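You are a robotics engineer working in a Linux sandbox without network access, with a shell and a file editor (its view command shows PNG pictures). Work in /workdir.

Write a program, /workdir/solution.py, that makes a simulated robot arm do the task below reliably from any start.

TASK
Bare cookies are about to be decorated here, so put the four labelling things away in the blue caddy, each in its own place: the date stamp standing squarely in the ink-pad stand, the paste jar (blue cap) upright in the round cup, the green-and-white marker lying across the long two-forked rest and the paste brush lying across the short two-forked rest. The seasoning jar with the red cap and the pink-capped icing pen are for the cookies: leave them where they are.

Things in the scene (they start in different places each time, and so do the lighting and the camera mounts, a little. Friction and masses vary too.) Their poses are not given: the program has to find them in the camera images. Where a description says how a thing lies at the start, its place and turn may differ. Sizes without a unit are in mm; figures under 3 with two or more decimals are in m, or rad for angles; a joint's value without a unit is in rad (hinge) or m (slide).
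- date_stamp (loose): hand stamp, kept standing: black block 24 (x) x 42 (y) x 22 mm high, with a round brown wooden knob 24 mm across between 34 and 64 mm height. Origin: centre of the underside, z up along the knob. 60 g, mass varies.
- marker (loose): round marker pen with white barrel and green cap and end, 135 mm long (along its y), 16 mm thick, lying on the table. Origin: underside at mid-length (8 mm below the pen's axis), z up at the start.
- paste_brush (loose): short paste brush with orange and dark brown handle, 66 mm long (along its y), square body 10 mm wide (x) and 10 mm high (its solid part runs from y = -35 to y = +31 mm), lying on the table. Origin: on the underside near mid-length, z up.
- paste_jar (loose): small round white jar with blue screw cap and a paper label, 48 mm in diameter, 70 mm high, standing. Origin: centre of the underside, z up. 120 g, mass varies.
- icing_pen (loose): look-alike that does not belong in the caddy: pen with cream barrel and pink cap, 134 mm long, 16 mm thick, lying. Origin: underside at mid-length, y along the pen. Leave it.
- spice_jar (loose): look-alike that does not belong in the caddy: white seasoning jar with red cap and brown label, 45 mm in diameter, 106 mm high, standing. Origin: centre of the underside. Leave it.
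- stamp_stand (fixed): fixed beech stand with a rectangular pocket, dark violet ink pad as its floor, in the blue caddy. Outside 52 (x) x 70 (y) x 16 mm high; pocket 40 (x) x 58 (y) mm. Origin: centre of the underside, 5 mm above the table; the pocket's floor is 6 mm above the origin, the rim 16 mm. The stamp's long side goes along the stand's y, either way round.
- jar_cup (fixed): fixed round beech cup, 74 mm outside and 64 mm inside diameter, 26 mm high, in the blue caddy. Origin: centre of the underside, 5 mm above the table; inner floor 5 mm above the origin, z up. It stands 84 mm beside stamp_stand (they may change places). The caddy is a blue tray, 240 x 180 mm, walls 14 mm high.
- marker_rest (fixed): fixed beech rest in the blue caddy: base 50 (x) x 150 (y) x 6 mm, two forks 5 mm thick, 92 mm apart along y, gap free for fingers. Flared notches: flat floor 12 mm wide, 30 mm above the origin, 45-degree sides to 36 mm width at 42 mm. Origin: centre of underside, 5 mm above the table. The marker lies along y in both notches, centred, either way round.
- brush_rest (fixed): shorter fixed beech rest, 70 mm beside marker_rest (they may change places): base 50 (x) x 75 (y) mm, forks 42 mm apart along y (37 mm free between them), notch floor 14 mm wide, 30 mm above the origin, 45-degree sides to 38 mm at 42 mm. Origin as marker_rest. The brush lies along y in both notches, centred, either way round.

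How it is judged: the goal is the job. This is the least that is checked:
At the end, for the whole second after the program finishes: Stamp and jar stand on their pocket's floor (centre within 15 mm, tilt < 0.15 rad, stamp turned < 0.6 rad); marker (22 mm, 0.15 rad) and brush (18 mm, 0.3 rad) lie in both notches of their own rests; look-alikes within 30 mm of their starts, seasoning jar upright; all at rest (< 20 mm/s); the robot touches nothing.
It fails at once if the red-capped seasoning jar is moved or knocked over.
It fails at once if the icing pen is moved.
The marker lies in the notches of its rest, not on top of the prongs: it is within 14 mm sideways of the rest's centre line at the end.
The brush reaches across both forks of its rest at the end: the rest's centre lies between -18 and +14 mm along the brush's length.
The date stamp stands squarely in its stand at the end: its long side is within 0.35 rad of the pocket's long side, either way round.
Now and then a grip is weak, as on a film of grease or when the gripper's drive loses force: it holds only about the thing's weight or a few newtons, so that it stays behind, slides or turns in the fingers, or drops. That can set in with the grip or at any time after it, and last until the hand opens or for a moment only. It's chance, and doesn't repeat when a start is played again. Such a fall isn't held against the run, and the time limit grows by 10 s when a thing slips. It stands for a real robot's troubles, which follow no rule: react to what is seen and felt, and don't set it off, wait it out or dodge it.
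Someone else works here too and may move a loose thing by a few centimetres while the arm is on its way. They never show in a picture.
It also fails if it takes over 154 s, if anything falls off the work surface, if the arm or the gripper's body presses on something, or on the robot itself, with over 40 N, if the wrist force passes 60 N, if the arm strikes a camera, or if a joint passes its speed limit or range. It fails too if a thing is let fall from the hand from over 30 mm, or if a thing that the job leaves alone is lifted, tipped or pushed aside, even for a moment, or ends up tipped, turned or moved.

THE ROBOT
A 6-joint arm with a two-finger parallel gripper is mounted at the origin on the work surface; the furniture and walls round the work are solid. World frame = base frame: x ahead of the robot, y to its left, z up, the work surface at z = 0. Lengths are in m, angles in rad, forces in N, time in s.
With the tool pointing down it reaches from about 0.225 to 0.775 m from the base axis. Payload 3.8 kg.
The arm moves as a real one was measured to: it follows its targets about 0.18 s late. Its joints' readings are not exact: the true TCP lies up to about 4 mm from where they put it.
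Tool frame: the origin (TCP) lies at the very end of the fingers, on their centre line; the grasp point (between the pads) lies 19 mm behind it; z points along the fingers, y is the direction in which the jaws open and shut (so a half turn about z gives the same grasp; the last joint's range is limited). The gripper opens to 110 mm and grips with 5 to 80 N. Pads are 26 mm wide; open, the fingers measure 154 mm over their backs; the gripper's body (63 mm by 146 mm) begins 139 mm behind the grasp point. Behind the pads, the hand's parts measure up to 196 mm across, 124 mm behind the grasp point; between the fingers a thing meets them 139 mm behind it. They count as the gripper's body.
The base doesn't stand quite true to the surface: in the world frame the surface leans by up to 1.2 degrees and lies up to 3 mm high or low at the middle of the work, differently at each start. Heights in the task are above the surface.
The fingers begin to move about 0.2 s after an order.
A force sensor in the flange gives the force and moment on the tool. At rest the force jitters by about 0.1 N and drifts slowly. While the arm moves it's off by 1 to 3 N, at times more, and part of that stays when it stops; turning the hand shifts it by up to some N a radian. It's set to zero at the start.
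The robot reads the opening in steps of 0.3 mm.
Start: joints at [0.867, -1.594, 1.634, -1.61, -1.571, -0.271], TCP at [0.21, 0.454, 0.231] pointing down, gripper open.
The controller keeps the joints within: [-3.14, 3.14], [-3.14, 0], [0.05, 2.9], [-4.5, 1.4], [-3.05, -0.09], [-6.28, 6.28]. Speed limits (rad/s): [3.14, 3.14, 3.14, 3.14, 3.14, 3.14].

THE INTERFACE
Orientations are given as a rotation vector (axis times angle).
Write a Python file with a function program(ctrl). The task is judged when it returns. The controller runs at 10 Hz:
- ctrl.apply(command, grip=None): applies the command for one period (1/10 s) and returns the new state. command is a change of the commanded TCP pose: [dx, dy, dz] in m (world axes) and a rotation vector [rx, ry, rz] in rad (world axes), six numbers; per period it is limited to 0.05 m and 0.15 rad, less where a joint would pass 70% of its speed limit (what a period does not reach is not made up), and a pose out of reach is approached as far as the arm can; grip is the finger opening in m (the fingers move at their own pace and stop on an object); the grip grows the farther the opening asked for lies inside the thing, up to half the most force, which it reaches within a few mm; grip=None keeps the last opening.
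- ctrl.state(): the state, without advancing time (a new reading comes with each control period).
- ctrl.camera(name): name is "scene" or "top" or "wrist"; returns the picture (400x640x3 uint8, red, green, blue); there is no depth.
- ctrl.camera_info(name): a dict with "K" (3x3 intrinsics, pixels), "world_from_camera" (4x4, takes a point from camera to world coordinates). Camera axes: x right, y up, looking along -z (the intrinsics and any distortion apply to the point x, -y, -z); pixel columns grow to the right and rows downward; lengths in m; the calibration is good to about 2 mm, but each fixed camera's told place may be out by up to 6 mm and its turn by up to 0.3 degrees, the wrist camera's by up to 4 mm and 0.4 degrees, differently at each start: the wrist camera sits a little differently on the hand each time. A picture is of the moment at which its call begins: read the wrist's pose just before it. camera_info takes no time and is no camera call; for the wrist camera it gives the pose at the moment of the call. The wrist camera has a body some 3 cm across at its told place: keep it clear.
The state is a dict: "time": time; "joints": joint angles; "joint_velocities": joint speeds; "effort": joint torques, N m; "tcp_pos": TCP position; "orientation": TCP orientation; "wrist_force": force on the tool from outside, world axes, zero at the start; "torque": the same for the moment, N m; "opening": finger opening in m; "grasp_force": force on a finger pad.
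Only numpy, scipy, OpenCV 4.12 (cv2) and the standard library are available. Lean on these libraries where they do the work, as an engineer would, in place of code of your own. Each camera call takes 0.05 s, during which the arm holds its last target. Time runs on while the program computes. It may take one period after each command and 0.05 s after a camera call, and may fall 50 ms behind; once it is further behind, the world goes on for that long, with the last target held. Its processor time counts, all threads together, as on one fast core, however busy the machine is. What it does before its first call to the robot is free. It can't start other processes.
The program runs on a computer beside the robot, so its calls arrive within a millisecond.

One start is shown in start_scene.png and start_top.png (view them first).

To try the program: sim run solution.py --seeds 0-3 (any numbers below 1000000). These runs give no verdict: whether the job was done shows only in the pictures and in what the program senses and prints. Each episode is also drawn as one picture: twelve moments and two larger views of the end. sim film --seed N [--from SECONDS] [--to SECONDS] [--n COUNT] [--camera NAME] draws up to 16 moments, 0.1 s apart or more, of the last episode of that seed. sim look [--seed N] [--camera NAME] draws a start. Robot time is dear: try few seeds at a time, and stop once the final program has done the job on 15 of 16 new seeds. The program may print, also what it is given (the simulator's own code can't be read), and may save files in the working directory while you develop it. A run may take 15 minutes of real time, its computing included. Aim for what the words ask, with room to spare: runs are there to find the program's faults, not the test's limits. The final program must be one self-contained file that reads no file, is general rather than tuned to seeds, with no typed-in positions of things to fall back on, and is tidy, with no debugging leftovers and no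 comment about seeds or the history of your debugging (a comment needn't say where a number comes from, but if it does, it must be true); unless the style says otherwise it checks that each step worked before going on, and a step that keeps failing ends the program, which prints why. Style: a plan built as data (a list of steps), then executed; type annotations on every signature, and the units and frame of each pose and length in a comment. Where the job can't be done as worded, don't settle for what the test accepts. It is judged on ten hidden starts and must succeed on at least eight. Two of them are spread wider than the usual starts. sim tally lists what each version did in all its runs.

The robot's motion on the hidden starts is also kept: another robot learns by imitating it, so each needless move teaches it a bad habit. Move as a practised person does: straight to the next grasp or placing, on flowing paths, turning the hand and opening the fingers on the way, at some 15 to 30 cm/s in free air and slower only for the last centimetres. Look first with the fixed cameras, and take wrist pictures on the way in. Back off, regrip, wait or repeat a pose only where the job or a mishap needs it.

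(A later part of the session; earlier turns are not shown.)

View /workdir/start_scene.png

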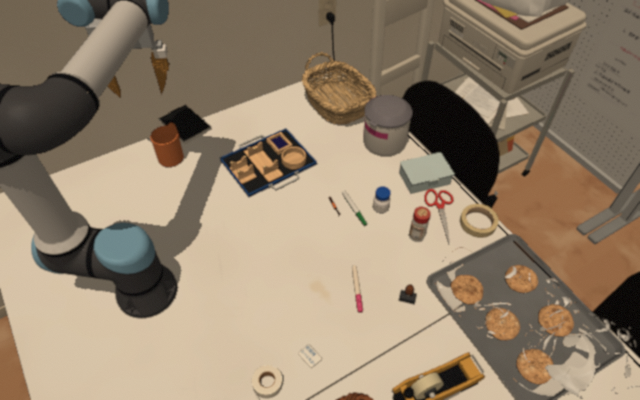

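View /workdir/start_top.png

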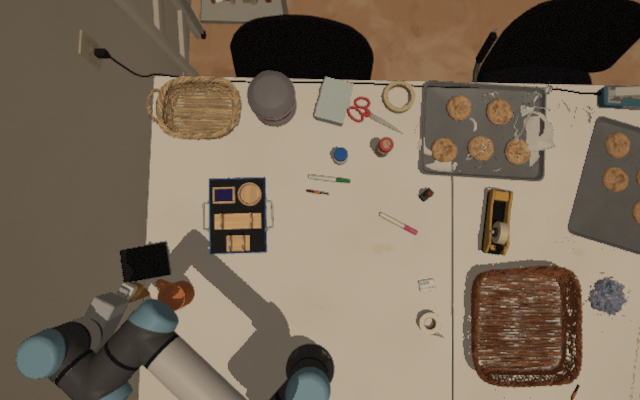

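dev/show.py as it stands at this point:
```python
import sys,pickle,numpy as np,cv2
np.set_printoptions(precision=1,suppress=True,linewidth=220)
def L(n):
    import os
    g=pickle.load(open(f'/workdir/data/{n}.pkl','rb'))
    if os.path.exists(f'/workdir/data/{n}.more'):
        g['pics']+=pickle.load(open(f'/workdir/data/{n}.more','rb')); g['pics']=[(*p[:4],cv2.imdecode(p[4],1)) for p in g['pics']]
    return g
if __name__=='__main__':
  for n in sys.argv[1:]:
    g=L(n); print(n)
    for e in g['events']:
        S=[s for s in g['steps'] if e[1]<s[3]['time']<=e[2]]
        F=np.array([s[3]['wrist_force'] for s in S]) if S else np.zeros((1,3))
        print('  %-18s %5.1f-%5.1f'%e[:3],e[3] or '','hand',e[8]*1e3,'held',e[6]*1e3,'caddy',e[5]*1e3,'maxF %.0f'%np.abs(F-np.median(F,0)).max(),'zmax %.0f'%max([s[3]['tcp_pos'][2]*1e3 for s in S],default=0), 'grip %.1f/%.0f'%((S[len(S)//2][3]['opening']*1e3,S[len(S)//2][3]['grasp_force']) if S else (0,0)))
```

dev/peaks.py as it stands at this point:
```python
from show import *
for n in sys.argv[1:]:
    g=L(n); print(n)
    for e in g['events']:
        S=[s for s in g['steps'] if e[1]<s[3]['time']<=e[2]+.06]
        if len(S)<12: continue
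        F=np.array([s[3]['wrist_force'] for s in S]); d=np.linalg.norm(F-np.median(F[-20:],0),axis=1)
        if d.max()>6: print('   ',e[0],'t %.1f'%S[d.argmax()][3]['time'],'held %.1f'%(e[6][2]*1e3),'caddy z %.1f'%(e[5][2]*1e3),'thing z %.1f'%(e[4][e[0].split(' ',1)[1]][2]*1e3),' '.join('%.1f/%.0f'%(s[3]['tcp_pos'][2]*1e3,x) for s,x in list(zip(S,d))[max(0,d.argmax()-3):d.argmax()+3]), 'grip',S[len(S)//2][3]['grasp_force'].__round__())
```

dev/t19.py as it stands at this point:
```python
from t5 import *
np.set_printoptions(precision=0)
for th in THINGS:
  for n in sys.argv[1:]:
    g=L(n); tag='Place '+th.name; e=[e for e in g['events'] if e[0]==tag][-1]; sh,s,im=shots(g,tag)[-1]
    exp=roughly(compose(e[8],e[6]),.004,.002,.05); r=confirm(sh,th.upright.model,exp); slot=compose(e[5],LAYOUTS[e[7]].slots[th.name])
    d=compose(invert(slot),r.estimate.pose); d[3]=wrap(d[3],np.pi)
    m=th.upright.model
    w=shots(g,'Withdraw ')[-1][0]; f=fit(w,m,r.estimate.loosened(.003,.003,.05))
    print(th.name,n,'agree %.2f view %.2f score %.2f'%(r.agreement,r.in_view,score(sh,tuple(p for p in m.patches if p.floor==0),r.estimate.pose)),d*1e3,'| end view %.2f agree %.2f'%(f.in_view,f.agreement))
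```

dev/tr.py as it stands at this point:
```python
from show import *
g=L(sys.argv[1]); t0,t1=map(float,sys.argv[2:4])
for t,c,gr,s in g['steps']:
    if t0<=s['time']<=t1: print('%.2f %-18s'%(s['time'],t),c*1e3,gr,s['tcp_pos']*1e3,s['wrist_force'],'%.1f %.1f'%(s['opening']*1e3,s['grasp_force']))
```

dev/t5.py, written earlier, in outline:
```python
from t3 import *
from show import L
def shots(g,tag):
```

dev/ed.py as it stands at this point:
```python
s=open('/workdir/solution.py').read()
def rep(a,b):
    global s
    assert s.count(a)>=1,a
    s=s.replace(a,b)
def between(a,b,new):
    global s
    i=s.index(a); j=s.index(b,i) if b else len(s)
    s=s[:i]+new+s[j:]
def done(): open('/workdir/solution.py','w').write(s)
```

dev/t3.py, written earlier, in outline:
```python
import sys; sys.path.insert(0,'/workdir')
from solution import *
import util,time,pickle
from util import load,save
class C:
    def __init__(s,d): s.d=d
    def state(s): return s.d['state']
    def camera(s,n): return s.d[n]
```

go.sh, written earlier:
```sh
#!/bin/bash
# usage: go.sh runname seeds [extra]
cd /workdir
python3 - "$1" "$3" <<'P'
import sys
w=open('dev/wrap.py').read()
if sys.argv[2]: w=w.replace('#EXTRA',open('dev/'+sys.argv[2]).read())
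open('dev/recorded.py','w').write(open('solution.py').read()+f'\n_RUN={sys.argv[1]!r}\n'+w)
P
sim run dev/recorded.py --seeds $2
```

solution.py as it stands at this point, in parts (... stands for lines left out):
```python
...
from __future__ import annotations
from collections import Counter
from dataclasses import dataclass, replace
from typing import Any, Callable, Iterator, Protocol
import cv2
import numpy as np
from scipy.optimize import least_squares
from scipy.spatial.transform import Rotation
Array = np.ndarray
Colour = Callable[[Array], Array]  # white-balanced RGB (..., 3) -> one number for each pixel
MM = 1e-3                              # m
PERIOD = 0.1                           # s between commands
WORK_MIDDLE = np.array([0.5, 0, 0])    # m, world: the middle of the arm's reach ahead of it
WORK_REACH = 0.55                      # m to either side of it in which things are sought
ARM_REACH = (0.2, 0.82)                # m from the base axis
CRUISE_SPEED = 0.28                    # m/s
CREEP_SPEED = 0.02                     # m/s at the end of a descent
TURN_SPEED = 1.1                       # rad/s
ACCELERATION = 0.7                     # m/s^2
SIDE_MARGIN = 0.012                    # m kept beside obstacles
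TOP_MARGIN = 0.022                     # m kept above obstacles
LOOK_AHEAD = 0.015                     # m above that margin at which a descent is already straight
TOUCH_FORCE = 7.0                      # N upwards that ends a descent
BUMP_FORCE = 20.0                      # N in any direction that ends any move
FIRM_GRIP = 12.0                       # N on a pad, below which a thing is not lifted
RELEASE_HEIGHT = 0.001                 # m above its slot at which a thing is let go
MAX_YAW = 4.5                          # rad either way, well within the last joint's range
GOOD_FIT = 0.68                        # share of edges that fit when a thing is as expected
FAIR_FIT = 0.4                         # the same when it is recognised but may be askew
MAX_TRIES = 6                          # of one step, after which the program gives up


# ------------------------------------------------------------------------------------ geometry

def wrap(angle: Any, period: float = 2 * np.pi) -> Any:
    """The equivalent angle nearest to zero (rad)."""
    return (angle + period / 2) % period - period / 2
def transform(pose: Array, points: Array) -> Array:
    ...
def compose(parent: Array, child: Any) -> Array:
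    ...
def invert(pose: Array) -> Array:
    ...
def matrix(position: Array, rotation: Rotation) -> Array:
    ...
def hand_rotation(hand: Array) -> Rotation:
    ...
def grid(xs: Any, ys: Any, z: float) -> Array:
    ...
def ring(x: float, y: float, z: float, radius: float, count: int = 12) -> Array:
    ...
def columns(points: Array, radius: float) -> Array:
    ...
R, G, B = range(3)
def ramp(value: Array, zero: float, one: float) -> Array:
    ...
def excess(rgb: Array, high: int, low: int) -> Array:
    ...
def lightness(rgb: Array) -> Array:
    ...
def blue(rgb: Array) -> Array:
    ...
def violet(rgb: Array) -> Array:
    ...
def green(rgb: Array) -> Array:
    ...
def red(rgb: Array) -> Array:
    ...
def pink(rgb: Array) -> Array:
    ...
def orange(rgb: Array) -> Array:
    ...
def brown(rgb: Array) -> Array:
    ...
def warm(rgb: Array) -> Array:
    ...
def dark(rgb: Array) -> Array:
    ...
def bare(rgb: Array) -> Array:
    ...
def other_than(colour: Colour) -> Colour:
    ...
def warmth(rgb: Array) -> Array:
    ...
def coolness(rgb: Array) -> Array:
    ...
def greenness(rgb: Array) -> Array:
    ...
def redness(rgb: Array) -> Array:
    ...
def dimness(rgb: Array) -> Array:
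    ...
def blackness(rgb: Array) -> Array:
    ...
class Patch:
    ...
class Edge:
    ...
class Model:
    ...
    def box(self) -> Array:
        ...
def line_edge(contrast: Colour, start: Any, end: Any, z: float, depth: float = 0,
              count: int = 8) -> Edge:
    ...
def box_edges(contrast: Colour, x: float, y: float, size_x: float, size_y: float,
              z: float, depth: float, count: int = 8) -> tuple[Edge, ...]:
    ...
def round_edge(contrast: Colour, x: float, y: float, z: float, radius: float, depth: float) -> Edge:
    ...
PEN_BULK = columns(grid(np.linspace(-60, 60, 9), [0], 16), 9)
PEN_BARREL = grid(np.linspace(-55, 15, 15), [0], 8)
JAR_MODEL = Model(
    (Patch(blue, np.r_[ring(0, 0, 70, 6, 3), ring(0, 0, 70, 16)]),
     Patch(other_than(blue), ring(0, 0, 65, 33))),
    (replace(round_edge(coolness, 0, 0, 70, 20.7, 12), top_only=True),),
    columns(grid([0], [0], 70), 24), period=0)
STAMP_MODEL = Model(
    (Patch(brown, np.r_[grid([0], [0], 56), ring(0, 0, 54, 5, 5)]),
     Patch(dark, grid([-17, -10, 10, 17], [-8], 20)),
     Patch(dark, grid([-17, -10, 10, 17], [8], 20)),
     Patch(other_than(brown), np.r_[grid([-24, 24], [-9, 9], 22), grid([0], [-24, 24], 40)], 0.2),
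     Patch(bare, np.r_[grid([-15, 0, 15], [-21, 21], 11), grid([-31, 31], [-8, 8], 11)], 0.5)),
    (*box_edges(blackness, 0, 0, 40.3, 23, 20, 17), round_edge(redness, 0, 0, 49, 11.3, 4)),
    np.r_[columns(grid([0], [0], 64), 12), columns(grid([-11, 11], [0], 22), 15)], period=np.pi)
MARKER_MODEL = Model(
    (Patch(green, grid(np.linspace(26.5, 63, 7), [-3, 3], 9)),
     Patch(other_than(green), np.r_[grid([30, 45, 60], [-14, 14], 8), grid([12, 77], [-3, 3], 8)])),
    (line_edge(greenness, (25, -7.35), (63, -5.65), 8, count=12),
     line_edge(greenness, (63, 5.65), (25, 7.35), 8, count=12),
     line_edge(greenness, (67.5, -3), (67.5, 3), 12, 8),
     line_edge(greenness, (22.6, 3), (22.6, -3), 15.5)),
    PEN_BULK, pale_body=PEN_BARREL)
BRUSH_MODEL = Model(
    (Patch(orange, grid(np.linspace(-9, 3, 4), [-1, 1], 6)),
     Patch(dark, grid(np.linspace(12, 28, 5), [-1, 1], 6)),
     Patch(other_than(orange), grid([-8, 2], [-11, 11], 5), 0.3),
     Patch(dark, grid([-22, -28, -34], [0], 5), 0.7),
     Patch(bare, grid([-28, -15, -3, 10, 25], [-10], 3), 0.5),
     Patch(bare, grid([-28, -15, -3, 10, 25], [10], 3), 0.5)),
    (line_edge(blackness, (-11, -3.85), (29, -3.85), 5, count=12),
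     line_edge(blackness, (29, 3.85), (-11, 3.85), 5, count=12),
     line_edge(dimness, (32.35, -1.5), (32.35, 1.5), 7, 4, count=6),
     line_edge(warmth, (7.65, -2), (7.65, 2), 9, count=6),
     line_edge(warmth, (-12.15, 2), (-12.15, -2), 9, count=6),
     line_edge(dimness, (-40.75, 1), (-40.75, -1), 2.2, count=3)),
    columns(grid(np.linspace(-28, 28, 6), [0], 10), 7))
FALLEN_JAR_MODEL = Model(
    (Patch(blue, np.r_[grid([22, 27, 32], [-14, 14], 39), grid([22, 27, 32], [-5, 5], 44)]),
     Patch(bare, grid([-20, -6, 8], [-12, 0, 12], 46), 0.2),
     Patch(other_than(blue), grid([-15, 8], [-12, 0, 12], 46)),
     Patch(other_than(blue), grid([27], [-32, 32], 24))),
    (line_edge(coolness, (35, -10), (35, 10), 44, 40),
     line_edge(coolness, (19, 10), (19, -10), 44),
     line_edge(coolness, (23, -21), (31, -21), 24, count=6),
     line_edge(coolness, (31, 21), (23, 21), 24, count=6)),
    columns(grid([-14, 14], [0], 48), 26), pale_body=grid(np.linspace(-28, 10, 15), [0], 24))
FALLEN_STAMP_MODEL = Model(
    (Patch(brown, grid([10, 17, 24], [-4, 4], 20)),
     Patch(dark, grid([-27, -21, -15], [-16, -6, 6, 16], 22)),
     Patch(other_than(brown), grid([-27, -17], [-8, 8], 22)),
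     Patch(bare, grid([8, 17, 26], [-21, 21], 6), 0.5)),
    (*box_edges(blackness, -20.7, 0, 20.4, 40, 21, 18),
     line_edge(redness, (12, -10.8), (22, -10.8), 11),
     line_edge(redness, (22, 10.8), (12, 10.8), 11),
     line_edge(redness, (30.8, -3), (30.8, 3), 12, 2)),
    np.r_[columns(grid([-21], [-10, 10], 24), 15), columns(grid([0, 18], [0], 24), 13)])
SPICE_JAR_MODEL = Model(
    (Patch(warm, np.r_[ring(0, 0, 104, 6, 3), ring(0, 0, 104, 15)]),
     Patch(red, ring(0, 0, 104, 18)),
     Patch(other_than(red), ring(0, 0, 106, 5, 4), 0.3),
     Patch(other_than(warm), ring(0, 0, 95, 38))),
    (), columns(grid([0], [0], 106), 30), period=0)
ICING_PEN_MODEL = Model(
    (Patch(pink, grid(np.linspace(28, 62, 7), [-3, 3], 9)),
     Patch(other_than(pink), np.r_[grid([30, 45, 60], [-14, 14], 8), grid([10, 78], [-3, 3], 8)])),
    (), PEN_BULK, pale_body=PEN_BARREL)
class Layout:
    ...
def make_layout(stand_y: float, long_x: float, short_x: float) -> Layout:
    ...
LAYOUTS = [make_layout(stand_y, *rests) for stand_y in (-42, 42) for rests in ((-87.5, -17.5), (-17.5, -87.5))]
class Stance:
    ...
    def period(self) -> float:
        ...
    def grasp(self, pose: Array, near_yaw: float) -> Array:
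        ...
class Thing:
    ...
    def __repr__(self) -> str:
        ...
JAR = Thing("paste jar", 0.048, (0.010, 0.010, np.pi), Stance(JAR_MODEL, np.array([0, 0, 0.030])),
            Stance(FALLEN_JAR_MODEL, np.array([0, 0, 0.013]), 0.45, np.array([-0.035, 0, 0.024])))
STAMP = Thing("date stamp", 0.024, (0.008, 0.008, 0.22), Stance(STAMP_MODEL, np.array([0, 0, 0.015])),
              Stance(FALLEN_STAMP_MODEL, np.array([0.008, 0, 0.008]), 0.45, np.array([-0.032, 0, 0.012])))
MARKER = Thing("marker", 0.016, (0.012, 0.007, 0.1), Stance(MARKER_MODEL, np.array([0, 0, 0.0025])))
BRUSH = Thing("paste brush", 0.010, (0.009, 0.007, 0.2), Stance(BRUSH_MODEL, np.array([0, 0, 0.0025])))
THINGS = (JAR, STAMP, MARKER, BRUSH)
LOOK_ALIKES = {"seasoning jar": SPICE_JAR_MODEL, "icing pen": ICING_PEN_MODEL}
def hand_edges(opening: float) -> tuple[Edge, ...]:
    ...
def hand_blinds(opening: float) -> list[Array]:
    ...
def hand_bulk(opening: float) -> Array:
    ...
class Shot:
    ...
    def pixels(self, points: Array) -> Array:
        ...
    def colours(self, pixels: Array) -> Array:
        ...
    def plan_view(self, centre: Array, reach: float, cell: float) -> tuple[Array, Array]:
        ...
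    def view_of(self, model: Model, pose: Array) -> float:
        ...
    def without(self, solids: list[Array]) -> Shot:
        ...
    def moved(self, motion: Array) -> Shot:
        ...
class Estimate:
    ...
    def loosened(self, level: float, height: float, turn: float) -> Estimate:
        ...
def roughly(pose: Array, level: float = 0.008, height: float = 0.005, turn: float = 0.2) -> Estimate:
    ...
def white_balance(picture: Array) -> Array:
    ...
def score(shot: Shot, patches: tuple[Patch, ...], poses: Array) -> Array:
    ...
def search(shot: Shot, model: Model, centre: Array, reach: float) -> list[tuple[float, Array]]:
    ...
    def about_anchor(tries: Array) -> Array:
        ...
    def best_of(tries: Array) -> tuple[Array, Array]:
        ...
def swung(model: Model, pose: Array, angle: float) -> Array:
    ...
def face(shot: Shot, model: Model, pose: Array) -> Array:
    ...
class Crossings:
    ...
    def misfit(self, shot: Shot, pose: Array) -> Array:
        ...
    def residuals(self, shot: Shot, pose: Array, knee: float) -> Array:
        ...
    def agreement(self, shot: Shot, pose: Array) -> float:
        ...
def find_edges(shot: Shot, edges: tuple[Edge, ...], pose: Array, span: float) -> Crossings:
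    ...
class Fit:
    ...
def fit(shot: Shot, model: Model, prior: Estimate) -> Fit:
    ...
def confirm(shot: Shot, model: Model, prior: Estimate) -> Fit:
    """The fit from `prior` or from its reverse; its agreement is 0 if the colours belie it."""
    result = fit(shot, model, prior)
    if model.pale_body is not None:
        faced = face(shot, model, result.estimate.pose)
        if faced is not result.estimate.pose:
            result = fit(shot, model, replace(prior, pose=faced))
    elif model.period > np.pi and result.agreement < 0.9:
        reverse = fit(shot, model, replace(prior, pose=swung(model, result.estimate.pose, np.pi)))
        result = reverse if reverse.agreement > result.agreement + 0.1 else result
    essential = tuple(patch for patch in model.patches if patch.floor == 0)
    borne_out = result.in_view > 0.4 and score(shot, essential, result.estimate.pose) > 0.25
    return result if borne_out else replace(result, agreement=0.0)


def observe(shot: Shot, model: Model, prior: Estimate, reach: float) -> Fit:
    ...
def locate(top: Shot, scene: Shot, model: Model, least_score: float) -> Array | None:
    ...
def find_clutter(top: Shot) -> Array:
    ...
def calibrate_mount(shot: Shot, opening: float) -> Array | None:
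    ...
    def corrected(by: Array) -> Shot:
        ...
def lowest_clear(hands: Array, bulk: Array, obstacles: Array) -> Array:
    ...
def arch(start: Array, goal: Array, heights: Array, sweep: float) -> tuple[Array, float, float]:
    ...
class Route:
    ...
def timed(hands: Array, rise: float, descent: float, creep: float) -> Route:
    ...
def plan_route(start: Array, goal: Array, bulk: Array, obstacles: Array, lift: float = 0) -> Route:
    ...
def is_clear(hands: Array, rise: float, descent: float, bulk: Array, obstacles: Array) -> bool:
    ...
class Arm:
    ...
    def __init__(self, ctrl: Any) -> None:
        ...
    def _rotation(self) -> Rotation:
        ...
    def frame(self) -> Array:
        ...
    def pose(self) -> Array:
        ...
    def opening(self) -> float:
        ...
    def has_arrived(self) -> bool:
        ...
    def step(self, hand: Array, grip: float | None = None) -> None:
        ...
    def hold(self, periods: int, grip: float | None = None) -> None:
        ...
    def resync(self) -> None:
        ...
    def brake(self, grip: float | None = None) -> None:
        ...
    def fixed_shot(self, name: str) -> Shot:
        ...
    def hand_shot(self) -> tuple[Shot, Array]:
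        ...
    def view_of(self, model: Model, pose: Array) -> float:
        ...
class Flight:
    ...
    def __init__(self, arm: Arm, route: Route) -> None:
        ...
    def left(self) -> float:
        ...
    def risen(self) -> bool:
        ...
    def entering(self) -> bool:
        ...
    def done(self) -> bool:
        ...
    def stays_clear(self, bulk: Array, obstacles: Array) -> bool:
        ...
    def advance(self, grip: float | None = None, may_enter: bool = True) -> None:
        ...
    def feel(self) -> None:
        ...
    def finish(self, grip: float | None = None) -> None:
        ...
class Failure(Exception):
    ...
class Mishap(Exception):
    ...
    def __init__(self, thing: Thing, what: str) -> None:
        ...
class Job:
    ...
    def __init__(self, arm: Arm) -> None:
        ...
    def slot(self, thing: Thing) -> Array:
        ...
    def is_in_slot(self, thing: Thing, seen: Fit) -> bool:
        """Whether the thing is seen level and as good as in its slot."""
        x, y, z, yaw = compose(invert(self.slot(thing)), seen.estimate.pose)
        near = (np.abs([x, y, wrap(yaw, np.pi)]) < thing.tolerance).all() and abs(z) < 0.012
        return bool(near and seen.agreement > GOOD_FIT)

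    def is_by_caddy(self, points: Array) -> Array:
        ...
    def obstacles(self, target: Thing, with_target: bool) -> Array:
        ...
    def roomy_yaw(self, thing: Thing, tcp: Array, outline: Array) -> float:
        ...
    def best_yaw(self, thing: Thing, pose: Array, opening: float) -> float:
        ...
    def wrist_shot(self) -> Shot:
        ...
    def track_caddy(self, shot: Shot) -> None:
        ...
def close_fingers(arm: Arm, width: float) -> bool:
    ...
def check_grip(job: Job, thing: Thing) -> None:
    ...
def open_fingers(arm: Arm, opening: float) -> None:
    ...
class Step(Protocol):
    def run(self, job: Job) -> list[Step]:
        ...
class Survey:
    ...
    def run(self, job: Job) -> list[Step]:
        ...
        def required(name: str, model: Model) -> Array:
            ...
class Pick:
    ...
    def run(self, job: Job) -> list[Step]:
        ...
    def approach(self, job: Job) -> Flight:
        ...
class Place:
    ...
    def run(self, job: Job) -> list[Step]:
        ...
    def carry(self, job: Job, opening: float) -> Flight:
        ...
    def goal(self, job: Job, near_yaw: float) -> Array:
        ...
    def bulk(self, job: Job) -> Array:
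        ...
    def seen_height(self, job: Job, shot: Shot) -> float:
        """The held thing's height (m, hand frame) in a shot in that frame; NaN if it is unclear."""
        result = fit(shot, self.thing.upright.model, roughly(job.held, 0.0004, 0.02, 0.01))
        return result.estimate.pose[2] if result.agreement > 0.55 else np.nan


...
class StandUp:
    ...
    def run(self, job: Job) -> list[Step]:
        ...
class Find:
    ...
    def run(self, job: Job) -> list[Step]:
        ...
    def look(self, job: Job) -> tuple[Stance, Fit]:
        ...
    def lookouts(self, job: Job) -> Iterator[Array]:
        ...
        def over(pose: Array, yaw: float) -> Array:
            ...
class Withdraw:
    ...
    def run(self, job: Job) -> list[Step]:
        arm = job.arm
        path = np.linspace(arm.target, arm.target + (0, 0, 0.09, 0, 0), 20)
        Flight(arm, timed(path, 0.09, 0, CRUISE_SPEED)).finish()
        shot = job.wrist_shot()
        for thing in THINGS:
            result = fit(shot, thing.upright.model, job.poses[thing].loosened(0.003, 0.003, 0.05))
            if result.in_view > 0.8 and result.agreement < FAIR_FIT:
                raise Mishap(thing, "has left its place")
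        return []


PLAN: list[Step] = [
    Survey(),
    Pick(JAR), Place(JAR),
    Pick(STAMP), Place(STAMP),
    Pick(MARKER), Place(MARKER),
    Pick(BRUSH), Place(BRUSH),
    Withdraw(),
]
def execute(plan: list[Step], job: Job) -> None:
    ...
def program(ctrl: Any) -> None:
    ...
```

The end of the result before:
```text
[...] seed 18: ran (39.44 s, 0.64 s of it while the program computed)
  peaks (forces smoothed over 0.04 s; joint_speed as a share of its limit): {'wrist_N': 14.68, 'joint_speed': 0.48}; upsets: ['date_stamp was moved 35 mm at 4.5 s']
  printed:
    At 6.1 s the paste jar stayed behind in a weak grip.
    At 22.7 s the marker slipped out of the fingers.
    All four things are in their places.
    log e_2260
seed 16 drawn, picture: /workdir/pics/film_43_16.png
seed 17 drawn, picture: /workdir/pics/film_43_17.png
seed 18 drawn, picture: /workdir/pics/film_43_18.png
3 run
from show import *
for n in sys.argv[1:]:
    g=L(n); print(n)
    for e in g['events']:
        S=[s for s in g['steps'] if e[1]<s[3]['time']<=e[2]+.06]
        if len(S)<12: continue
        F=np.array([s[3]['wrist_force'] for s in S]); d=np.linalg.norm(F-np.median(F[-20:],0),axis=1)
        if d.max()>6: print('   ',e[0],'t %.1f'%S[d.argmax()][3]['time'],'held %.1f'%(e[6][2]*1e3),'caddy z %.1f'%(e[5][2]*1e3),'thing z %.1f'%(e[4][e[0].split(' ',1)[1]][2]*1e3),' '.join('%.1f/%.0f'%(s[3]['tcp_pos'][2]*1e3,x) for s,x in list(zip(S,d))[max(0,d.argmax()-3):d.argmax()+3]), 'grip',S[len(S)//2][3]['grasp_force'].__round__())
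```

```bash
cd /workdir/dev && python3 show.py e_1284 e_1891 e_2260; python3 peaks.py e_1284 e_1891 e_2260; python3 t19.py e_1284 e_1891 e_2260; python3 tr.py e_2260 4.5 6.3; python3 tr.py e_2260 21.3 23.2; cat ends.py; python3 ends.py 43
```

View /workdir/m.png

```text
e_1284
  Survey               0.0-  0.0  hand [ 209.7  453.9  231.1 1138.    -0. ] held [0. 0. 0. 0.] caddy [545.1 289.6   0.7 -74.6] maxF 0 zmax 0 grip 0.0/0
  Pick paste jar       0.0-  4.9  hand [717.9 -26.1  32.4 876.2   0. ] held [  0.   0. -30.   0.] caddy [545.1 289.6   0.7 -74.6] maxF 2 zmax 231 grip 71.9/0
  Place paste jar      4.9-  8.4  hand [617.  330.1  42.6 876.2   0. ] held [  0.   0. -30.   0.] caddy [546.2 294.2  -0.9 -84.9] maxF 2 zmax 126 grip 43.3/40
  Pick date stamp      8.4- 12.5  hand [ 435.9  -87.    19.8 1742.2    0.1] held [  0.1   0.  -15.1   0. ] caddy [546.2 294.2  -0.9 -84.9] maxF 3 zmax 143 grip 48.0/0
  Place date stamp    12.5- 16.1  hand [ 610.2  246.5   26.5 1486.3   -0. ] held [  0.1   0.  -15.1   0. ] caddy [546.4 294.2  -3.3 -84.3] maxF 8 zmax 107 grip 20.5/40
  Pick marker         16.1- 20.2  hand [ 502.4 -260.    11.4  295.    -0.1] held [   0.     0.    -2.6 3141.6] caddy [546.4 294.2  -3.3 -84.3] maxF 3 zmax 129 grip 40.0/0
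  Place marker        20.2- 24.1  hand [ 529.1  294.2   38.9 1484.1   -0. ] held [   0.     0.    -2.6 3141.6] caddy [546.6 292.9  -2.8 -86.7] maxF 24 zmax 111 grip 8.7/36
  Pick paste brush    24.1- 28.7  hand [ 420.4 -356.5    9.5 1454.3    0. ] held [   0.     0.    -2.6 3141.6] caddy [546.6 292.9  -2.8 -86.7] maxF 2 zmax 110 grip 33.9/0
  Place paste brush   28.7- 33.0  hand [ 459.6  299.3   38.3 1483.2   -0. ] held [   0.     0.    -2.6 3141.6] caddy [546.6 291.9  -2.1 -88.2] maxF 5 zmax 113 grip 5.7/40
  Withdraw            33.0- 34.0  hand [ 459.8  299.4  126.4 1483.2   -0.2] held [   0.     0.    -2.6 3141.6] caddy [546.6 291.9  -2.1 -88.2] maxF 2 zmax 126 grip 27.9/0
e_1891
  Survey               0.0-  0.0  hand [ 209.7  453.9  231.1 1138.     0. ] held [0. 0. 0. 0.] caddy [496.5 295.3   1.2 -64.4] maxF 0 zmax 0 grip 0.0/0
  Pick paste jar       0.0-  5.2  hand [ 646.2 -201.7   28.4 1138.     0. ] held [  0.    0.  -30.1   0. ] caddy [496.5 295.3   1.2 -64.4] maxF 2 zmax 231 grip 71.9/0
  Place paste jar      5.2-  9.4  hand [ 569.4  326.9   46.4 1138.    -0. ] held [  0.    0.  -30.1   0. ] caddy [498.8 290.4   3.  -76.7] maxF 2 zmax 158 grip 41.3/40
  Pick date stamp      9.4- 13.3  hand [417.8  56.6  16.7  91.6  -0.1] held [ -0.   0. -15.   0.] caddy [498.8 290.4   3.  -76.7] maxF 2 zmax 146 grip 48.0/0
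  Place date stamp    13.3- 16.8  hand [ 563.6  243.6   32.  1494.7   -0. ] held [ -0.   0. -15.   0.] caddy [499.4 290.8   2.6 -76.4] maxF 2 zmax 107 grip 21.8/7
  Pick marker         16.8- 21.4  hand [ 490.5 -384.3   -4.3 1345.9    0.1] held [   0.1    0.    -2.6 3141.6] caddy [499.4 290.8   2.6 -76.4] maxF 2 zmax 140 grip 40.0/0
  Place marker        21.4- 25.9  hand [ 412.7  295.2   45.  1491.6   -0. ] held [   0.1    0.    -2.6 3141.6] caddy [499.9 288.4   3.1 -79.4] maxF 2 zmax 119 grip 9.4/40
  Pick paste brush    25.9- 29.7  hand [ 476.4 -177.2   -1.1 1981.    -0. ] held [  -0.     0.    -2.6 3141.6] caddy [499.9 288.4   3.1 -79.4] maxF 2 zmax 112 grip 25.9/0
  Place paste brush   29.7- 33.3  hand [ 482.1  290.6   43.3 1492.6    0. ] held [  -0.     0.    -2.6 3141.6] caddy [499.6 289.4   2.8 -78.8] maxF 2 zmax 116 grip 8.4/4
  Withdraw            33.3- 34.3  hand [ 482.3  290.7  131.3 1492.6   -0.2] held [  -0.     0.    -2.6 3141.6] caddy [499.6 289.4   2.8 -78.8] maxF 2 zmax 131 grip 27.9/0
e_2260
  Survey               0.0-  0.0  hand [ 209.7  453.9  231.1 1138.    -0. ] held [0. 0. 0. 0.] caddy [ 428.3  237.7    0.6 6079.6] maxF 0 zmax 0 grip 0.0/0
  Pick paste jar       0.0-  5.2  hand [ 686.7 -180.8   32.9  876.2    0. ] held [  0.   0. -30.   0.] caddy [ 428.3  237.7    0.6 6079.6] maxF 2 zmax 231 grip 71.9/0
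  Place paste jar      5.2-  6.1 the paste jar stayed behind in a weak grip hand [ 686.7 -180.8   34.6  876.2    0.1] held [  0.   0. -30.   0.] caddy [ 428.3  237.7    0.6 6079.6] maxF 3 zmax 59 grip 42.0/4
  Find paste jar       6.1-  6.4  hand [ 686.7 -180.8   32.9  876.2    0. ] held [  0.   0. -30.   0.] caddy [ 428.3  237.7    0.6 6079.6] maxF 0 zmax 33 grip 45.7/4
  Pick paste jar       6.4-  7.1  hand [ 686.7 -180.6   33.2  876.2   -0. ] held [ -0.    0.  -30.1   0. ] caddy [ 428.3  237.7    0.6 6079.6] maxF 0 zmax 33 grip 71.9/0
  Place paste jar      7.1- 11.2  hand [499.1 258.   42.  876.2   0. ] held [ -0.    0.  -30.1   0. ] caddy [ 424.   232.    -0.9 6061.5] maxF 2 zmax 158 grip 41.3/40
  Pick date stamp     11.2- 15.3  hand [ 498.3 -149.3   16.4 -475.4   -0. ] held [   0.     0.   -15.  3141.6] caddy [ 424.   232.    -0.9 6061.5] maxF 2 zmax 144 grip 48.0/0
  Place date stamp    15.3- 19.0  hand [  481.4   175.4    29.  -1791.8    -0.1] held [   0.     0.   -15.  3141.6] caddy [ 425.   231.6   -3.5 6063.3] maxF 16 zmax 105 grip 18.1/40
  Pick marker         19.0- 22.3  hand [  562.4   -50.9     3.1 -1682.4     0. ] held [  -0.     0.    -2.5 6283.2] caddy [ 425.   231.6   -3.5 6063.3] maxF 2 zmax 136 grip 31.9/0
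  Place marker        22.3- 22.7 the marker slipped out of the fingers hand [  562.    -50.4    27.  -1682.7     0.1] held [  -0.     0.    -2.5 6283.2] caddy [ 425.   231.6   -3.5 6063.3] maxF 1 zmax 27 grip 10.1/2
  Find marker         22.7- 23.1  hand [  555.1   -40.7    75.8 -1685.     -0.1] held [  -0.     0.    -2.5 6283.2] caddy [ 425.   231.6   -3.5 6063.3] maxF 1 zmax 76 grip 24.2/0
  Pick marker         23.1- 24.8  hand [  555.6   -50.5     3.6 -1683.8    -0. ] held [  -0.     0.    -2.4 6283.2] caddy [ 425.   231.6   -3.5 6063.3] maxF 2 zmax 78 grip 31.9/0
  Place marker        24.8- 28.3  hand [  339.1   247.7    40.8 -1789.2    -0. ] held [  -0.     0.    -2.4 6283.2] caddy [ 424.5  228.8   -1.1 6065.9] maxF 1 zmax 116 grip 9.1/40
  Pick paste brush    28.3- 32.6  hand [  630.3  -290.8     4.  -2717.3     0. ] held [  -0.     0.    -2.4 3141.6] caddy [ 424.5  228.8   -1.1 6065.9] maxF 3 zmax 107 grip 33.9/0
  Place paste brush   32.6- 36.7  hand [  407.8   233.5    38.2 -1788.6    -0. ] held [  -0.     0.    -2.4 3141.6] caddy [ 424.9  229.8   -1.7 6065.3] maxF 2 zmax 120 grip 3.0/40
  Withdraw            36.7- 37.7  hand [  408.    233.5   126.3 -1788.6     0.3] held [  -0.     0.    -2.4 3141.6] caddy [ 424.9  229.8   -1.7 6065.3] maxF 1 zmax 126 grip 27.9/0
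e_1284
    Place date stamp t 15.9 held -15.1 caddy z -3.3 thing z 13.2 30.6/0 28.5/1 27.3/6 27.2/8 26.6/0 26.5/0 grip 40
    Place marker t 23.9 held -2.6 caddy z -2.8 thing z 39.0 43.9/1 41.6/4 40.9/22 40.8/25 39.3/1 38.9/0 grip 36
e_1891
e_2260
    Place date stamp t 18.6 held -15.0 caddy z -3.5 thing z 17.8 33.6/0 30.5/1 28.1/7 27.7/16 28.2/2 28.6/1 grip 40
paste jar e_1284 agree 1.00 view 1.00 score 1.00 [   0.   -0.    0. -610.] | end view 1.00 agree 1.00
paste jar e_1891 agree 1.00 view 1.00 score 1.00 [  -0.   -0.    2. -356.] | end view 1.00 agree 1.00
paste jar e_2260 agree 1.00 view 1.00 score 1.00 [   0.    0.    2. -473.] | end view 0.00 agree 0.00
date stamp e_1284 agree 0.73 view 1.00 score 0.87 [ 1. -1.  2.  1.] | end view 1.00 agree 0.48
date stamp e_1891 agree 0.83 view 1.00 score 1.00 [  1.  -0.   6. -26.] | end view 0.34 agree 0.52
date stamp e_2260 agree 0.83 view 1.00 score 1.00 [-2.  1.  7. -2.] | end view 1.00 agree 0.94
marker e_1284 agree 1.00 view 1.00 score 1.00 [ 0. -1.  3.  8.] | end view 0.25 agree 1.00
marker e_1891 agree 1.00 view 1.00 score 1.00 [ 1. -0. -0.  6.] | end view 0.00 agree 0.00
marker e_2260 agree 1.00 view 1.00 score 1.00 [-0.  0. -1.  2.] | end view 1.00 agree 1.00
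paste brush e_1284 agree 0.71 view 1.00 score 1.00 [ -1.  -1.  -1. -17.] | end view 1.00 agree 0.71
paste brush e_1891 agree 0.93 view 1.00 score 1.00 [ 0. -0.  0.  2.] | end view 1.00 agree 0.93
paste brush e_2260 agree 0.80 view 1.00 score 1.00 [-0.  0.  1. -2.] | end view 1.00 agree 0.87
4.63 Pick paste jar     [ 0.1  0.2 -1.8  0.   0.   0. ] 0.07200000000000001 [ 686.6 -181.2   38.2] [0.5 0.6 0.1] 71.9 0.0
4.73 Pick paste jar     [ 0.   0.1 -1.8  0.   0.   0. ] None [ 686.7 -181.    36.3] [ 0.2 -0.1 -0.5] 71.9 0.0
4.83 Pick paste jar     [ 0.   0.  -0.3  0.   0.   0. ] None [ 686.7 -180.9   34.5] [ 0.2  0.2 -0.1] 71.9 0.0
4.93 Pick paste jar     [0. 0. 0. 0. 0. 0.] 0.0 [ 686.7 -180.8   33.4] [0.1 0.4 0.1] 71.9 0.0
5.03 Pick paste jar     [0. 0. 0. 0. 0. 0.] 0.0 [ 686.7 -180.8   33. ] [ 0.1 -0.  -0.4] 71.9 0.0
5.13 Pick paste jar     [0. 0. 0. 0. 0. 0.] 0.0 [ 686.7 -180.8   32.9] [0.2 0.  0.1] 46.0 2.8
5.23 Pick paste jar     [0. 0. 0. 0. 0. 0.] 0.0 [ 686.7 -180.8   32.9] [0.1 0.  0.4] 43.7 40.0
5.38 Place paste jar    [0.  0.  4.6 0.  0.  0. ] None [ 686.7 -180.8   33.1] [ 0.1  0.2 -1.1] 44.7 7.0
5.48 Place paste jar    [ 0.   0.  11.4  0.   0.   0. ] None [ 686.6 -180.8   35.6] [ 0.3  0.  -1.3] 45.4 4.0
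5.58 Place paste jar    [ 0.   0.  18.5  0.   0.   0. ] None [ 686.6 -180.8   43.2] [ 0.4 -0.  -0.3] 42.0 4.3
5.73 Place paste jar    [ -0.1   0.  -27.4  -0.1   0.1  -0. ] None [ 687.4 -181.1   59. ] [ 0.5 -0.2  3.1] 41.7 4.0
5.83 Place paste jar    [ 0.  -0.  -3.2  0.1 -0.   0. ] None [ 687.3 -181.1   51.5] [0.3 0.4 0.5] 42.0 4.0
5.93 Place paste jar    [ 0.  -0.  -2.6  0.  -0.   0. ] None [ 686.8 -180.9   42.4] [ 0.6 -0.4  1.7] 42.3 4.1
6.03 Place paste jar    [ 0.  -0.  -1.4  0.  -0.   0. ] None [ 686.8 -180.9   37.5] [0.5 0.3 0. ] 44.7 3.9
6.13 Place paste jar    [0. 0. 0. 0. 0. 0.] None [ 686.7 -180.8   34.6] [ 0.2 -0.4  0.1] 45.4 4.0
6.23 Find paste jar     [0. 0. 0. 0. 0. 0.] 0.066 [ 686.7 -180.8   33.4] [0.4 0.3 0.1] 45.7 4.0
21.43 Pick marker        [-0.1  0.4 -4.   0.   0.  -0.5] 0.032 [562.5 -51.7  21.7] [ 3.3 -2.2  0.1] 31.9 0.0
21.53 Pick marker        [-0.   0.1 -3.8  0.   0.  -0.2] 0.032 [562.6 -51.4  17. ] [ 3.4 -1.   0.6] 31.9 0.0
21.63 Pick marker        [-0.   0.1 -3.3  0.   0.  -0.1] 0.032 [562.5 -51.2  12.9] [ 3.8 -1.6 -0.1] 31.9 0.0
21.78 Pick marker        [-0.   0.  -1.5  0.   0.  -0.1] 0.032 [562.4 -51.    8.3] [ 4.  -1.7  0. ] 31.9 0.0
21.88 Pick marker        [-0.   0.  -1.4  0.   0.  -0. ] None [562.4 -50.9   6.5] [ 3.3 -1.3  0.3] 31.9 0.0
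21.98 Pick marker        [-0.   0.  -0.9  0.   0.  -0. ] None [562.4 -50.9   5. ] [ 3.4 -1.  -0.2] 31.9 0.0
22.08 Pick marker        [0. 0. 0. 0. 0. 0.] 0.0 [562.4 -50.9   3.8] [ 3.4 -0.9 -0.2] 31.9 0.0
22.18 Pick marker        [0. 0. 0. 0. 0. 0.] 0.0 [562.4 -50.9   3.2] [ 3.8 -1.4 -0.3] 31.9 0.0
22.28 Pick marker        [0. 0. 0. 0. 0. 0.] 0.0 [562.4 -50.9   3.1] [ 3.4 -1.   2. ] 9.7 40.5
22.38 Place marker       [0.  0.  4.6 0.  0.  0. ] None [562.4 -50.9   3.3] [ 3.4 -0.8 -0.9] 9.4 40.0
22.48 Place marker       [ 0.   0.  11.4  0.   0.   0. ] None [562.2 -50.8   5.9] [ 3.5 -1.7 -0.8] 11.1 16.4
22.58 Place marker       [-0.3  0.4 18.5  0.   0.  -0.1] None [562.2 -50.8  13.5] [ 4.5 -1.2  0.2] 10.1 2.4
22.68 Place marker       [-4.2  5.6 21.9  0.   0.  -1.5] None [562.  -50.4  27. ] [ 4.  -1.  -0.8] 1.3 0.0
22.78 Find marker        [-2.5  3.4 13.2  0.   0.  -0.9] 0.034 [560.2 -47.6  45. ] [ 3.9 -1.7 -0.4] 0.3 0.0
22.88 Find marker        [-1.   1.4  5.5  0.   0.  -0.4] 0.034 [557.9 -44.3  61. ] [ 3.1 -1.4  1.2] 0.3 0.0
22.98 Find marker        [0. 0. 0. 0. 0. 0.] 0.034 [556.1 -41.8  71.3] [ 3.2 -0.9  0.6] 24.2 0.0
23.08 Find marker        [0. 0. 0. 0. 0. 0.] 0.034 [555.1 -40.7  75.8] [ 3.9 -0.3  0. ] 32.9 0.0
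import sys,glob,cv2,numpy as np
F=sorted(sum([glob.glob(f'/workdir/pics/film_{r}_*.png') for r in sys.argv[1:]],[]),key=lambda f:int(f[:-4].split('_')[-1])); I=[]
for f in F:
    im=cv2.imread(f)[675:]; a=im[40:400,20:580]; b=im[90:330,720:1100]; o=np.hstack([cv2.resize(a,(448,288)),cv2.resize(b,(456,288))]); cv2.putText(o,f[:-4].split('_')[-1],(5,25),0,.9,(0,0,255),2); I.append(o)
I+=[I[0]*0]*(len(I)%2)
cv2.imwrite('/workdir/m.png',np.vstack([np.hstack(I[i:i+2]) for i in range(0,len(I),2)]))
```

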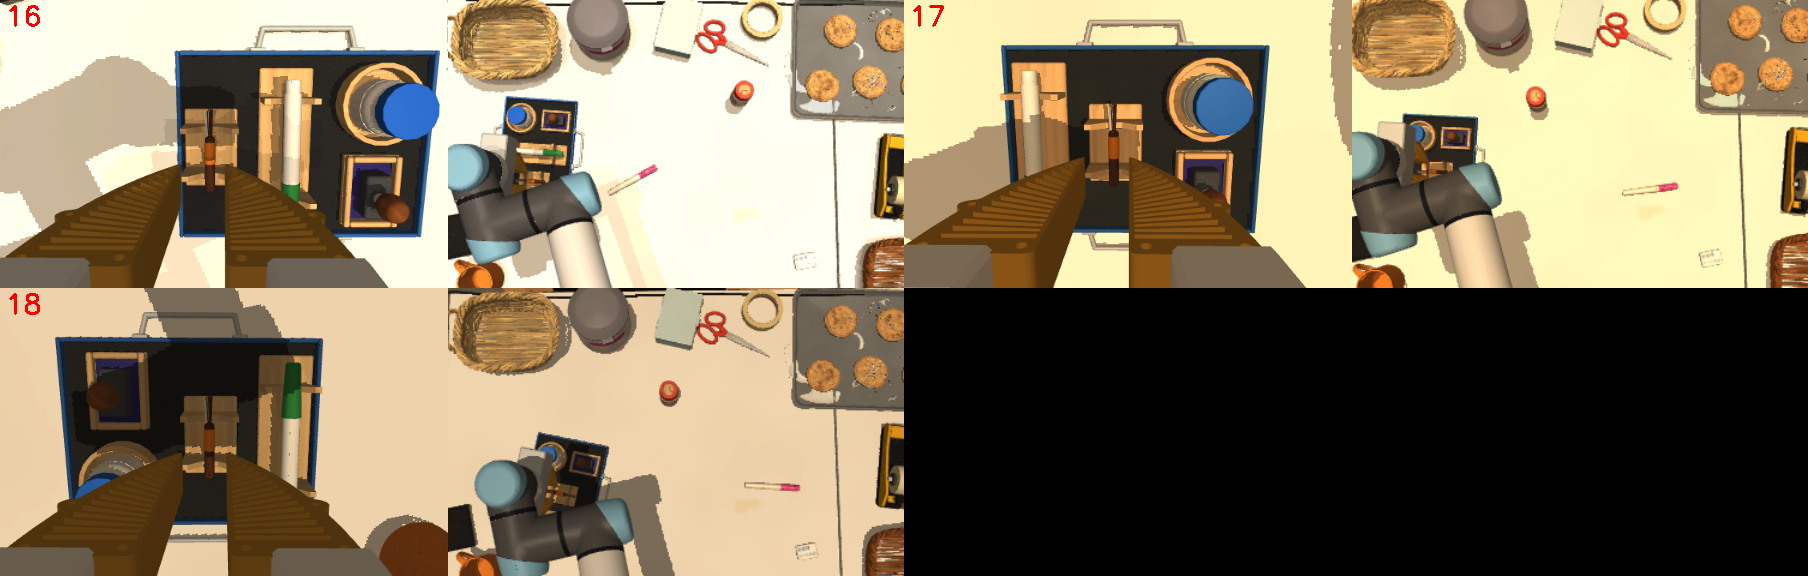

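```bash
cd /workdir/dev && cat > t20.py <<'E'
from t5 import *
import glob,os
N=[os.path.basename(f)[:-4] for f in sorted(glob.glob('../data/[bce]_*.pkl'))]
S={th:[] for th in THINGS}; W={th:[] for th in THINGS}
for n in N:
    g=L(n)
    for e in g['events']:
        st=[s[3] for s in g['steps'] if e[1]<s[3]['time']<=e[2]]
        if e[0].startswith('Place'):
            f=[s['grasp_force'] for s in st]
            if min(f[:-6] or f)<25: print(n,e[0],e[3],' '.join('%.0f'%x for x in f))
        if e[0].startswith('Pick'):
            th=[t for t in THINGS if t.name in e[0]][0]; m=th.upright.model; ess=tuple(p for p in m.patches if p.floor==0)
            for sh,s,im in shots(g,e[0]):
                if e[1]<s['time']<=e[2]:
                    r=fit(sh,m,roughly(e[4][th.name],.004,.003,.05))
                    if r.in_view>.5 and r.agreement>.5: S[th].append((score(sh,ess,r.estimate.pose),r.agreement))
    e=g['events'][-1]; w=shots(g,'Withdraw ')[-1][0]
    for th in THINGS:
        r=confirm(w,th.upright.model,roughly(e[4][th.name],.003,.003,.05)); ess=tuple(p for p in th.upright.model.patches if p.floor==0)
        if r.in_view>.8: W[th].append('%.2f/%.2f'%(r.agreement,score(w,ess,r.estimate.pose)))
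np.set_printoptions(precision=2)
for th in THINGS: print(th,len(S[th]),np.percentile(S[th],[0,5,20,50],axis=0).T,W[th])
E
python3 t20.py
```

```text
b_6011 Place paste jar None 40 40 40 40 40 40 40 40 40 40 40 40 40 40 40 40 40 40 40 40 18 40 40 40 40 40 40 40 40 40 40 40 40 40 40 40 40 40 0 0
b_6011 Place paste brush None 30 9 9 9 9 9 9 9 9 9 9 9 9 9 9 9 9 9 9 9 9 9 9 9 9 9 9 9 9 9 0 0
b_8355 Place date stamp None 40 12 43 40 40 40 40 40 40 40 40 40 40 40 40 40 40 40 40 40 40 40 40 40 40 40 40 40 40 40 40 40 40 40 40 40 40 40 40 40 40 40 40 0 0
b_9764 Place paste jar the paste jar stayed behind in a weak grip 22 2 2 2 2 2 2 2
c_9286 Place paste brush None 40 40 40 40 40 40 40 9 3 3 3 3 3 3 3 3 3 3 3 3 3 3 3 3 40 0 0
c_9502 Place paste brush None 40 15 15 15 15 15 15 15 15 15 15 15 15 15 15 15 15 15 15 15 15 15 15 15 15 15 15 15 15 15 15 15 15 15 15 15 15 15 0 0
e_1891 Place date stamp None 10 8 7 7 7 7 7 7 7 7 7 7 7 7 7 7 7 7 7 7 7 7 7 7 7 7 7 7 7 0 0
e_1891 Place paste brush None 40 17 4 4 4 4 4 4 4 4 4 4 4 4 4 4 4 4 4 4 4 4 4 4 4 4 4 4 4 4 4 4 4 0
e_2260 Place paste jar the paste jar stayed behind in a weak grip 7 4 4 4 4 4 4 4
e_2260 Place marker the marker slipped out of the fingers 40 16 2 0
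paste jar 58 [[0.26 0.93 1.   1.  ]
 [1.   1.   1.   1.  ]] ['1.00/1.00', '1.00/1.00', '1.00/0.92', '1.00/1.00', '0.94/0.83', '1.00/1.00', '1.00/0.87', '1.00/1.00', '1.00/1.00', '1.00/0.97']
date stamp 63 [[0.5  0.77 1.   1.  ]
 [0.55 0.62 0.86 0.91]] ['0.59/1.00', '0.56/1.00', '0.56/1.00', '0.62/1.00', '0.73/1.00', '0.77/1.00', '0.48/1.00', '0.92/1.00']
marker 56 [[0.91 1.   1.   1.  ]
 [0.95 1.   1.   1.  ]] ['1.00/1.00', '1.00/1.00', '1.00/1.00', '1.00/1.00', '1.00/1.00']
paste brush 48 [[1.   1.   1.   1.  ]
 [0.93 0.97 1.   1.  ]] ['0.84/1.00', '0.93/1.00', '0.91/1.00', '0.93/1.00', '0.84/1.00', '0.93/1.00', '0.93/1.00', '0.93/1.00', '0.78/1.00', '0.93/1.00', '0.73/1.00', '0.93/1.00', '0.87/1.00']
```

```bash
cd /workdir/dev && cat > e22.py <<'E'
from ed import *
rep('RELEASE_HEIGHT = 0.001 ','RELEASE_HEIGHT = 0.002 ')
between('GOOD_FIT = 0.68','MAX_TRIES','''GOOD_FIT = 0.68                        # share of edges that fit when a thing is as expected
SOUND_FIT = 0.55                       # the same among the fingers or the fixtures, which hide some
FAIR_FIT = 0.4                         # the same when it is recognised but may be askew
''')
rep('''its agreement is 0 if the colours belie it."""''','''its agreement is cut where the colours belie it."""''')
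rep('''    borne_out = result.in_view > 0.4 and score(shot, essential, result.estimate.pose) > 0.25
    return result if borne_out else replace(result, agreement=0.0)
''','''    borne_out = ramp(score(shot, essential, result.estimate.pose), 0.2, 0.6) * (result.in_view > 0.4)
    return replace(result, agreement=float(borne_out * result.agreement))
''')
rep('return bool(near and seen.agreement > GOOD_FIT)','return bool(near and seen.agreement > SOUND_FIT)')
rep('result.agreement > 0.55 else','result.agreement > SOUND_FIT else')
rep('''            result = fit(shot, thing.upright.model, job.poses[thing].loosened(0.003, 0.003, 0.05))
            if result.in_view > 0.8 and result.agreement < FAIR_FIT:''','''            result = confirm(shot, thing.upright.model, job.poses[thing].loosened(0.003, 0.003, 0.05))
            if result.in_view > 0.8 and result.agreement < 0.25:''')
done()
E
python3 e22.py; cat > t21.py <<'E'
from t3 import *
d=load(3); im=cv2.resize(d['top'],None,fx=2,fy=2); j0=Job(Arm(C(d))); sh=j0.arm.fixed_shot('top')
col=[(0,0,255),(0,0,0),(0,160,0),(255,128,0),(255,0,0),(255,0,255)]
for k in range(20):
    j=Job(Arm(C(load(k)))); Survey().run(j)
    for c,p in zip(col,[j.poses[t].pose for t in THINGS]+list(j.look_alikes.values())): cv2.circle(im,tuple((2*sh.pixels(p[:3])).astype(int)),4,c,-1)
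    cv2.polylines(im,[(2*sh.pixels(transform(j.caddy.pose,grid([-120,120],[-90,90],0)[[0,1,3,2]]))).astype(np.int32)],True,(0,200,200),1)
save('../m.png',im)
E
python3 t21.py
```

View /workdir/m.png

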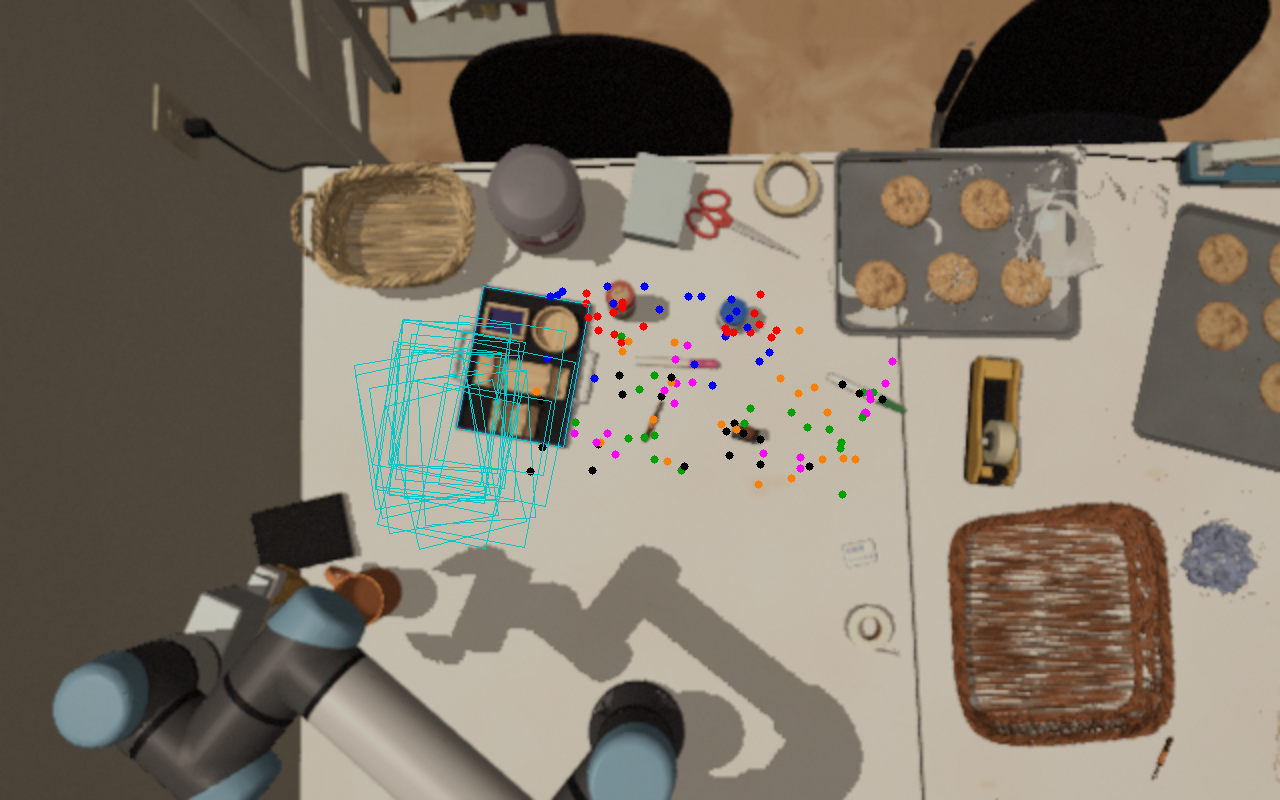

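```bash
cd /workdir/dev && cat > t22.py <<'E'
from t3 import *
for k in range(20):
    j=Job(Arm(C(load(k)))); Survey().run(j); out=[]
    for th in THINGS:
        p=j.poses[th].pose; op=th.width+.024; g=th.upright.grasp(p,j.best_yaw(th,p,op)); j.arm.target=g
        res=[]
        for (m,q),h,r in zip(j.look_alikes.items(),(.106,.016),(.0235,.008)):
            t=np.interp(h-g[2],[0,.042,.098],[0,.026,.046]) if h>g[2] else -op/2
            P=transform(g,grid(np.linspace(-13,13,5),np.linspace(-1,1,21)*(op/2+t)/MM,0))[:,:2]
            O=transform(q,grid(np.linspace(-60,60,25)*(h<.1),[0],0))[:,:2]
            res.append((np.linalg.norm(P[:,None]-O,axis=2).min()-r)*1e3)
        out.append('%s %3.0f %3.0f |'%(th.name[-5:],*res))
    print(k,*out)
E
python3 t22.py
cat > extra_drop.py <<'E'
# emulate a drop: open the fingers briefly once, part of the way through the carry
_DROP={'Place paste jar':9,'Place date stamp':19,'Place marker':10,'Place paste brush':17}
_cnt={}
def _hook(rec,cmd,grip):
    if rec.tag in _DROP:
        k=_cnt[rec.tag]=_cnt.get(rec.tag,0)+1
        if k==_DROP[rec.tag]: grip=rec.c.state()['opening']+.014
        if k==_DROP[rec.tag]+2: grip=0.0
    return cmd,grip
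E
./go.sh f 19 extra_drop.py
```

```text
0 e jar  90 117 | stamp  95 152 | arker 361 191 | brush 297 118 |
1 e jar 168 245 | stamp 225 206 | arker 161 359 | brush 345  53 |
2 e jar 256 152 | stamp 206  95 | arker 179 228 | brush 116  80 |
3 e jar 134  74 | stamp 222  89 | arker 379 224 | brush 125  76 |
4 e jar 234  81 | stamp 255  62 | arker 132  57 | brush 389 182 |
5 e jar 143 105 | stamp 294 182 | arker 124  73 | brush 312 142 |
6 e jar  91 179 | stamp 174 358 | arker 115 229 | brush 129  88 |
7 e jar 201 110 | stamp 189 478 | arker 370  31 | brush  36 227 |
8 e jar 241 454 | stamp 102 254 | arker  55 121 | brush 304 465 |
9 e jar 160 178 | stamp 316  61 | arker 176 255 | brush  25 247 |
10 e jar 232 392 | stamp 177 327 | arker 198 340 | brush  28  63 |
11 e jar 125 228 | stamp  80 245 | arker 188 102 | brush 317  66 |
12 e jar 276 120 | stamp 361 147 | arker 179  43 | brush  95 135 |
13 e jar 225 387 | stamp  85 254 | arker 141  42 | brush 270 392 |
14 e jar 209 247 | stamp 192 143 | arker  84  65 | brush 179 239 |
15 e jar 140 252 | stamp 263 165 | arker 180 274 | brush  63 311 |
16 e jar 189 195 | stamp 191 186 | arker 413  81 | brush 194   6 |
17 e jar 135 215 | stamp 195  81 | arker 138 229 | brush 210 351 |
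18 e jar  68 250 | stamp 133  40 | arker  -6 190 | brush 172 179 |
19 e jar 154  83 | stamp 194 378 | arker 235 356 | brush 166  64 |
seed 19: stopped at 88.27 s: the force at the wrist passed 60 N (88.27 s, 0.61 s of it while the program computed)
  peaks (forces smoothed over 0.04 s; joint_speed as a share of its limit): {'wrist_N': 60.02, 'joint_speed': 0.59}
  printed:
    At 6.0 s the paste jar slipped out of the fingers.
    At 30.9 s the date stamp slipped out of the fingers.
    At 40.8 s the date stamp is not where it was.
    At 48.8 s the date stamp is not where it was.
    At 72.6 s the marker slipped out of the fingers.
    At 86.3 s the paste brush slipped out of the fingers.
    log f_9391
seed 19 drawn, picture: /workdir/pics/film_44_19.png
1 run
```

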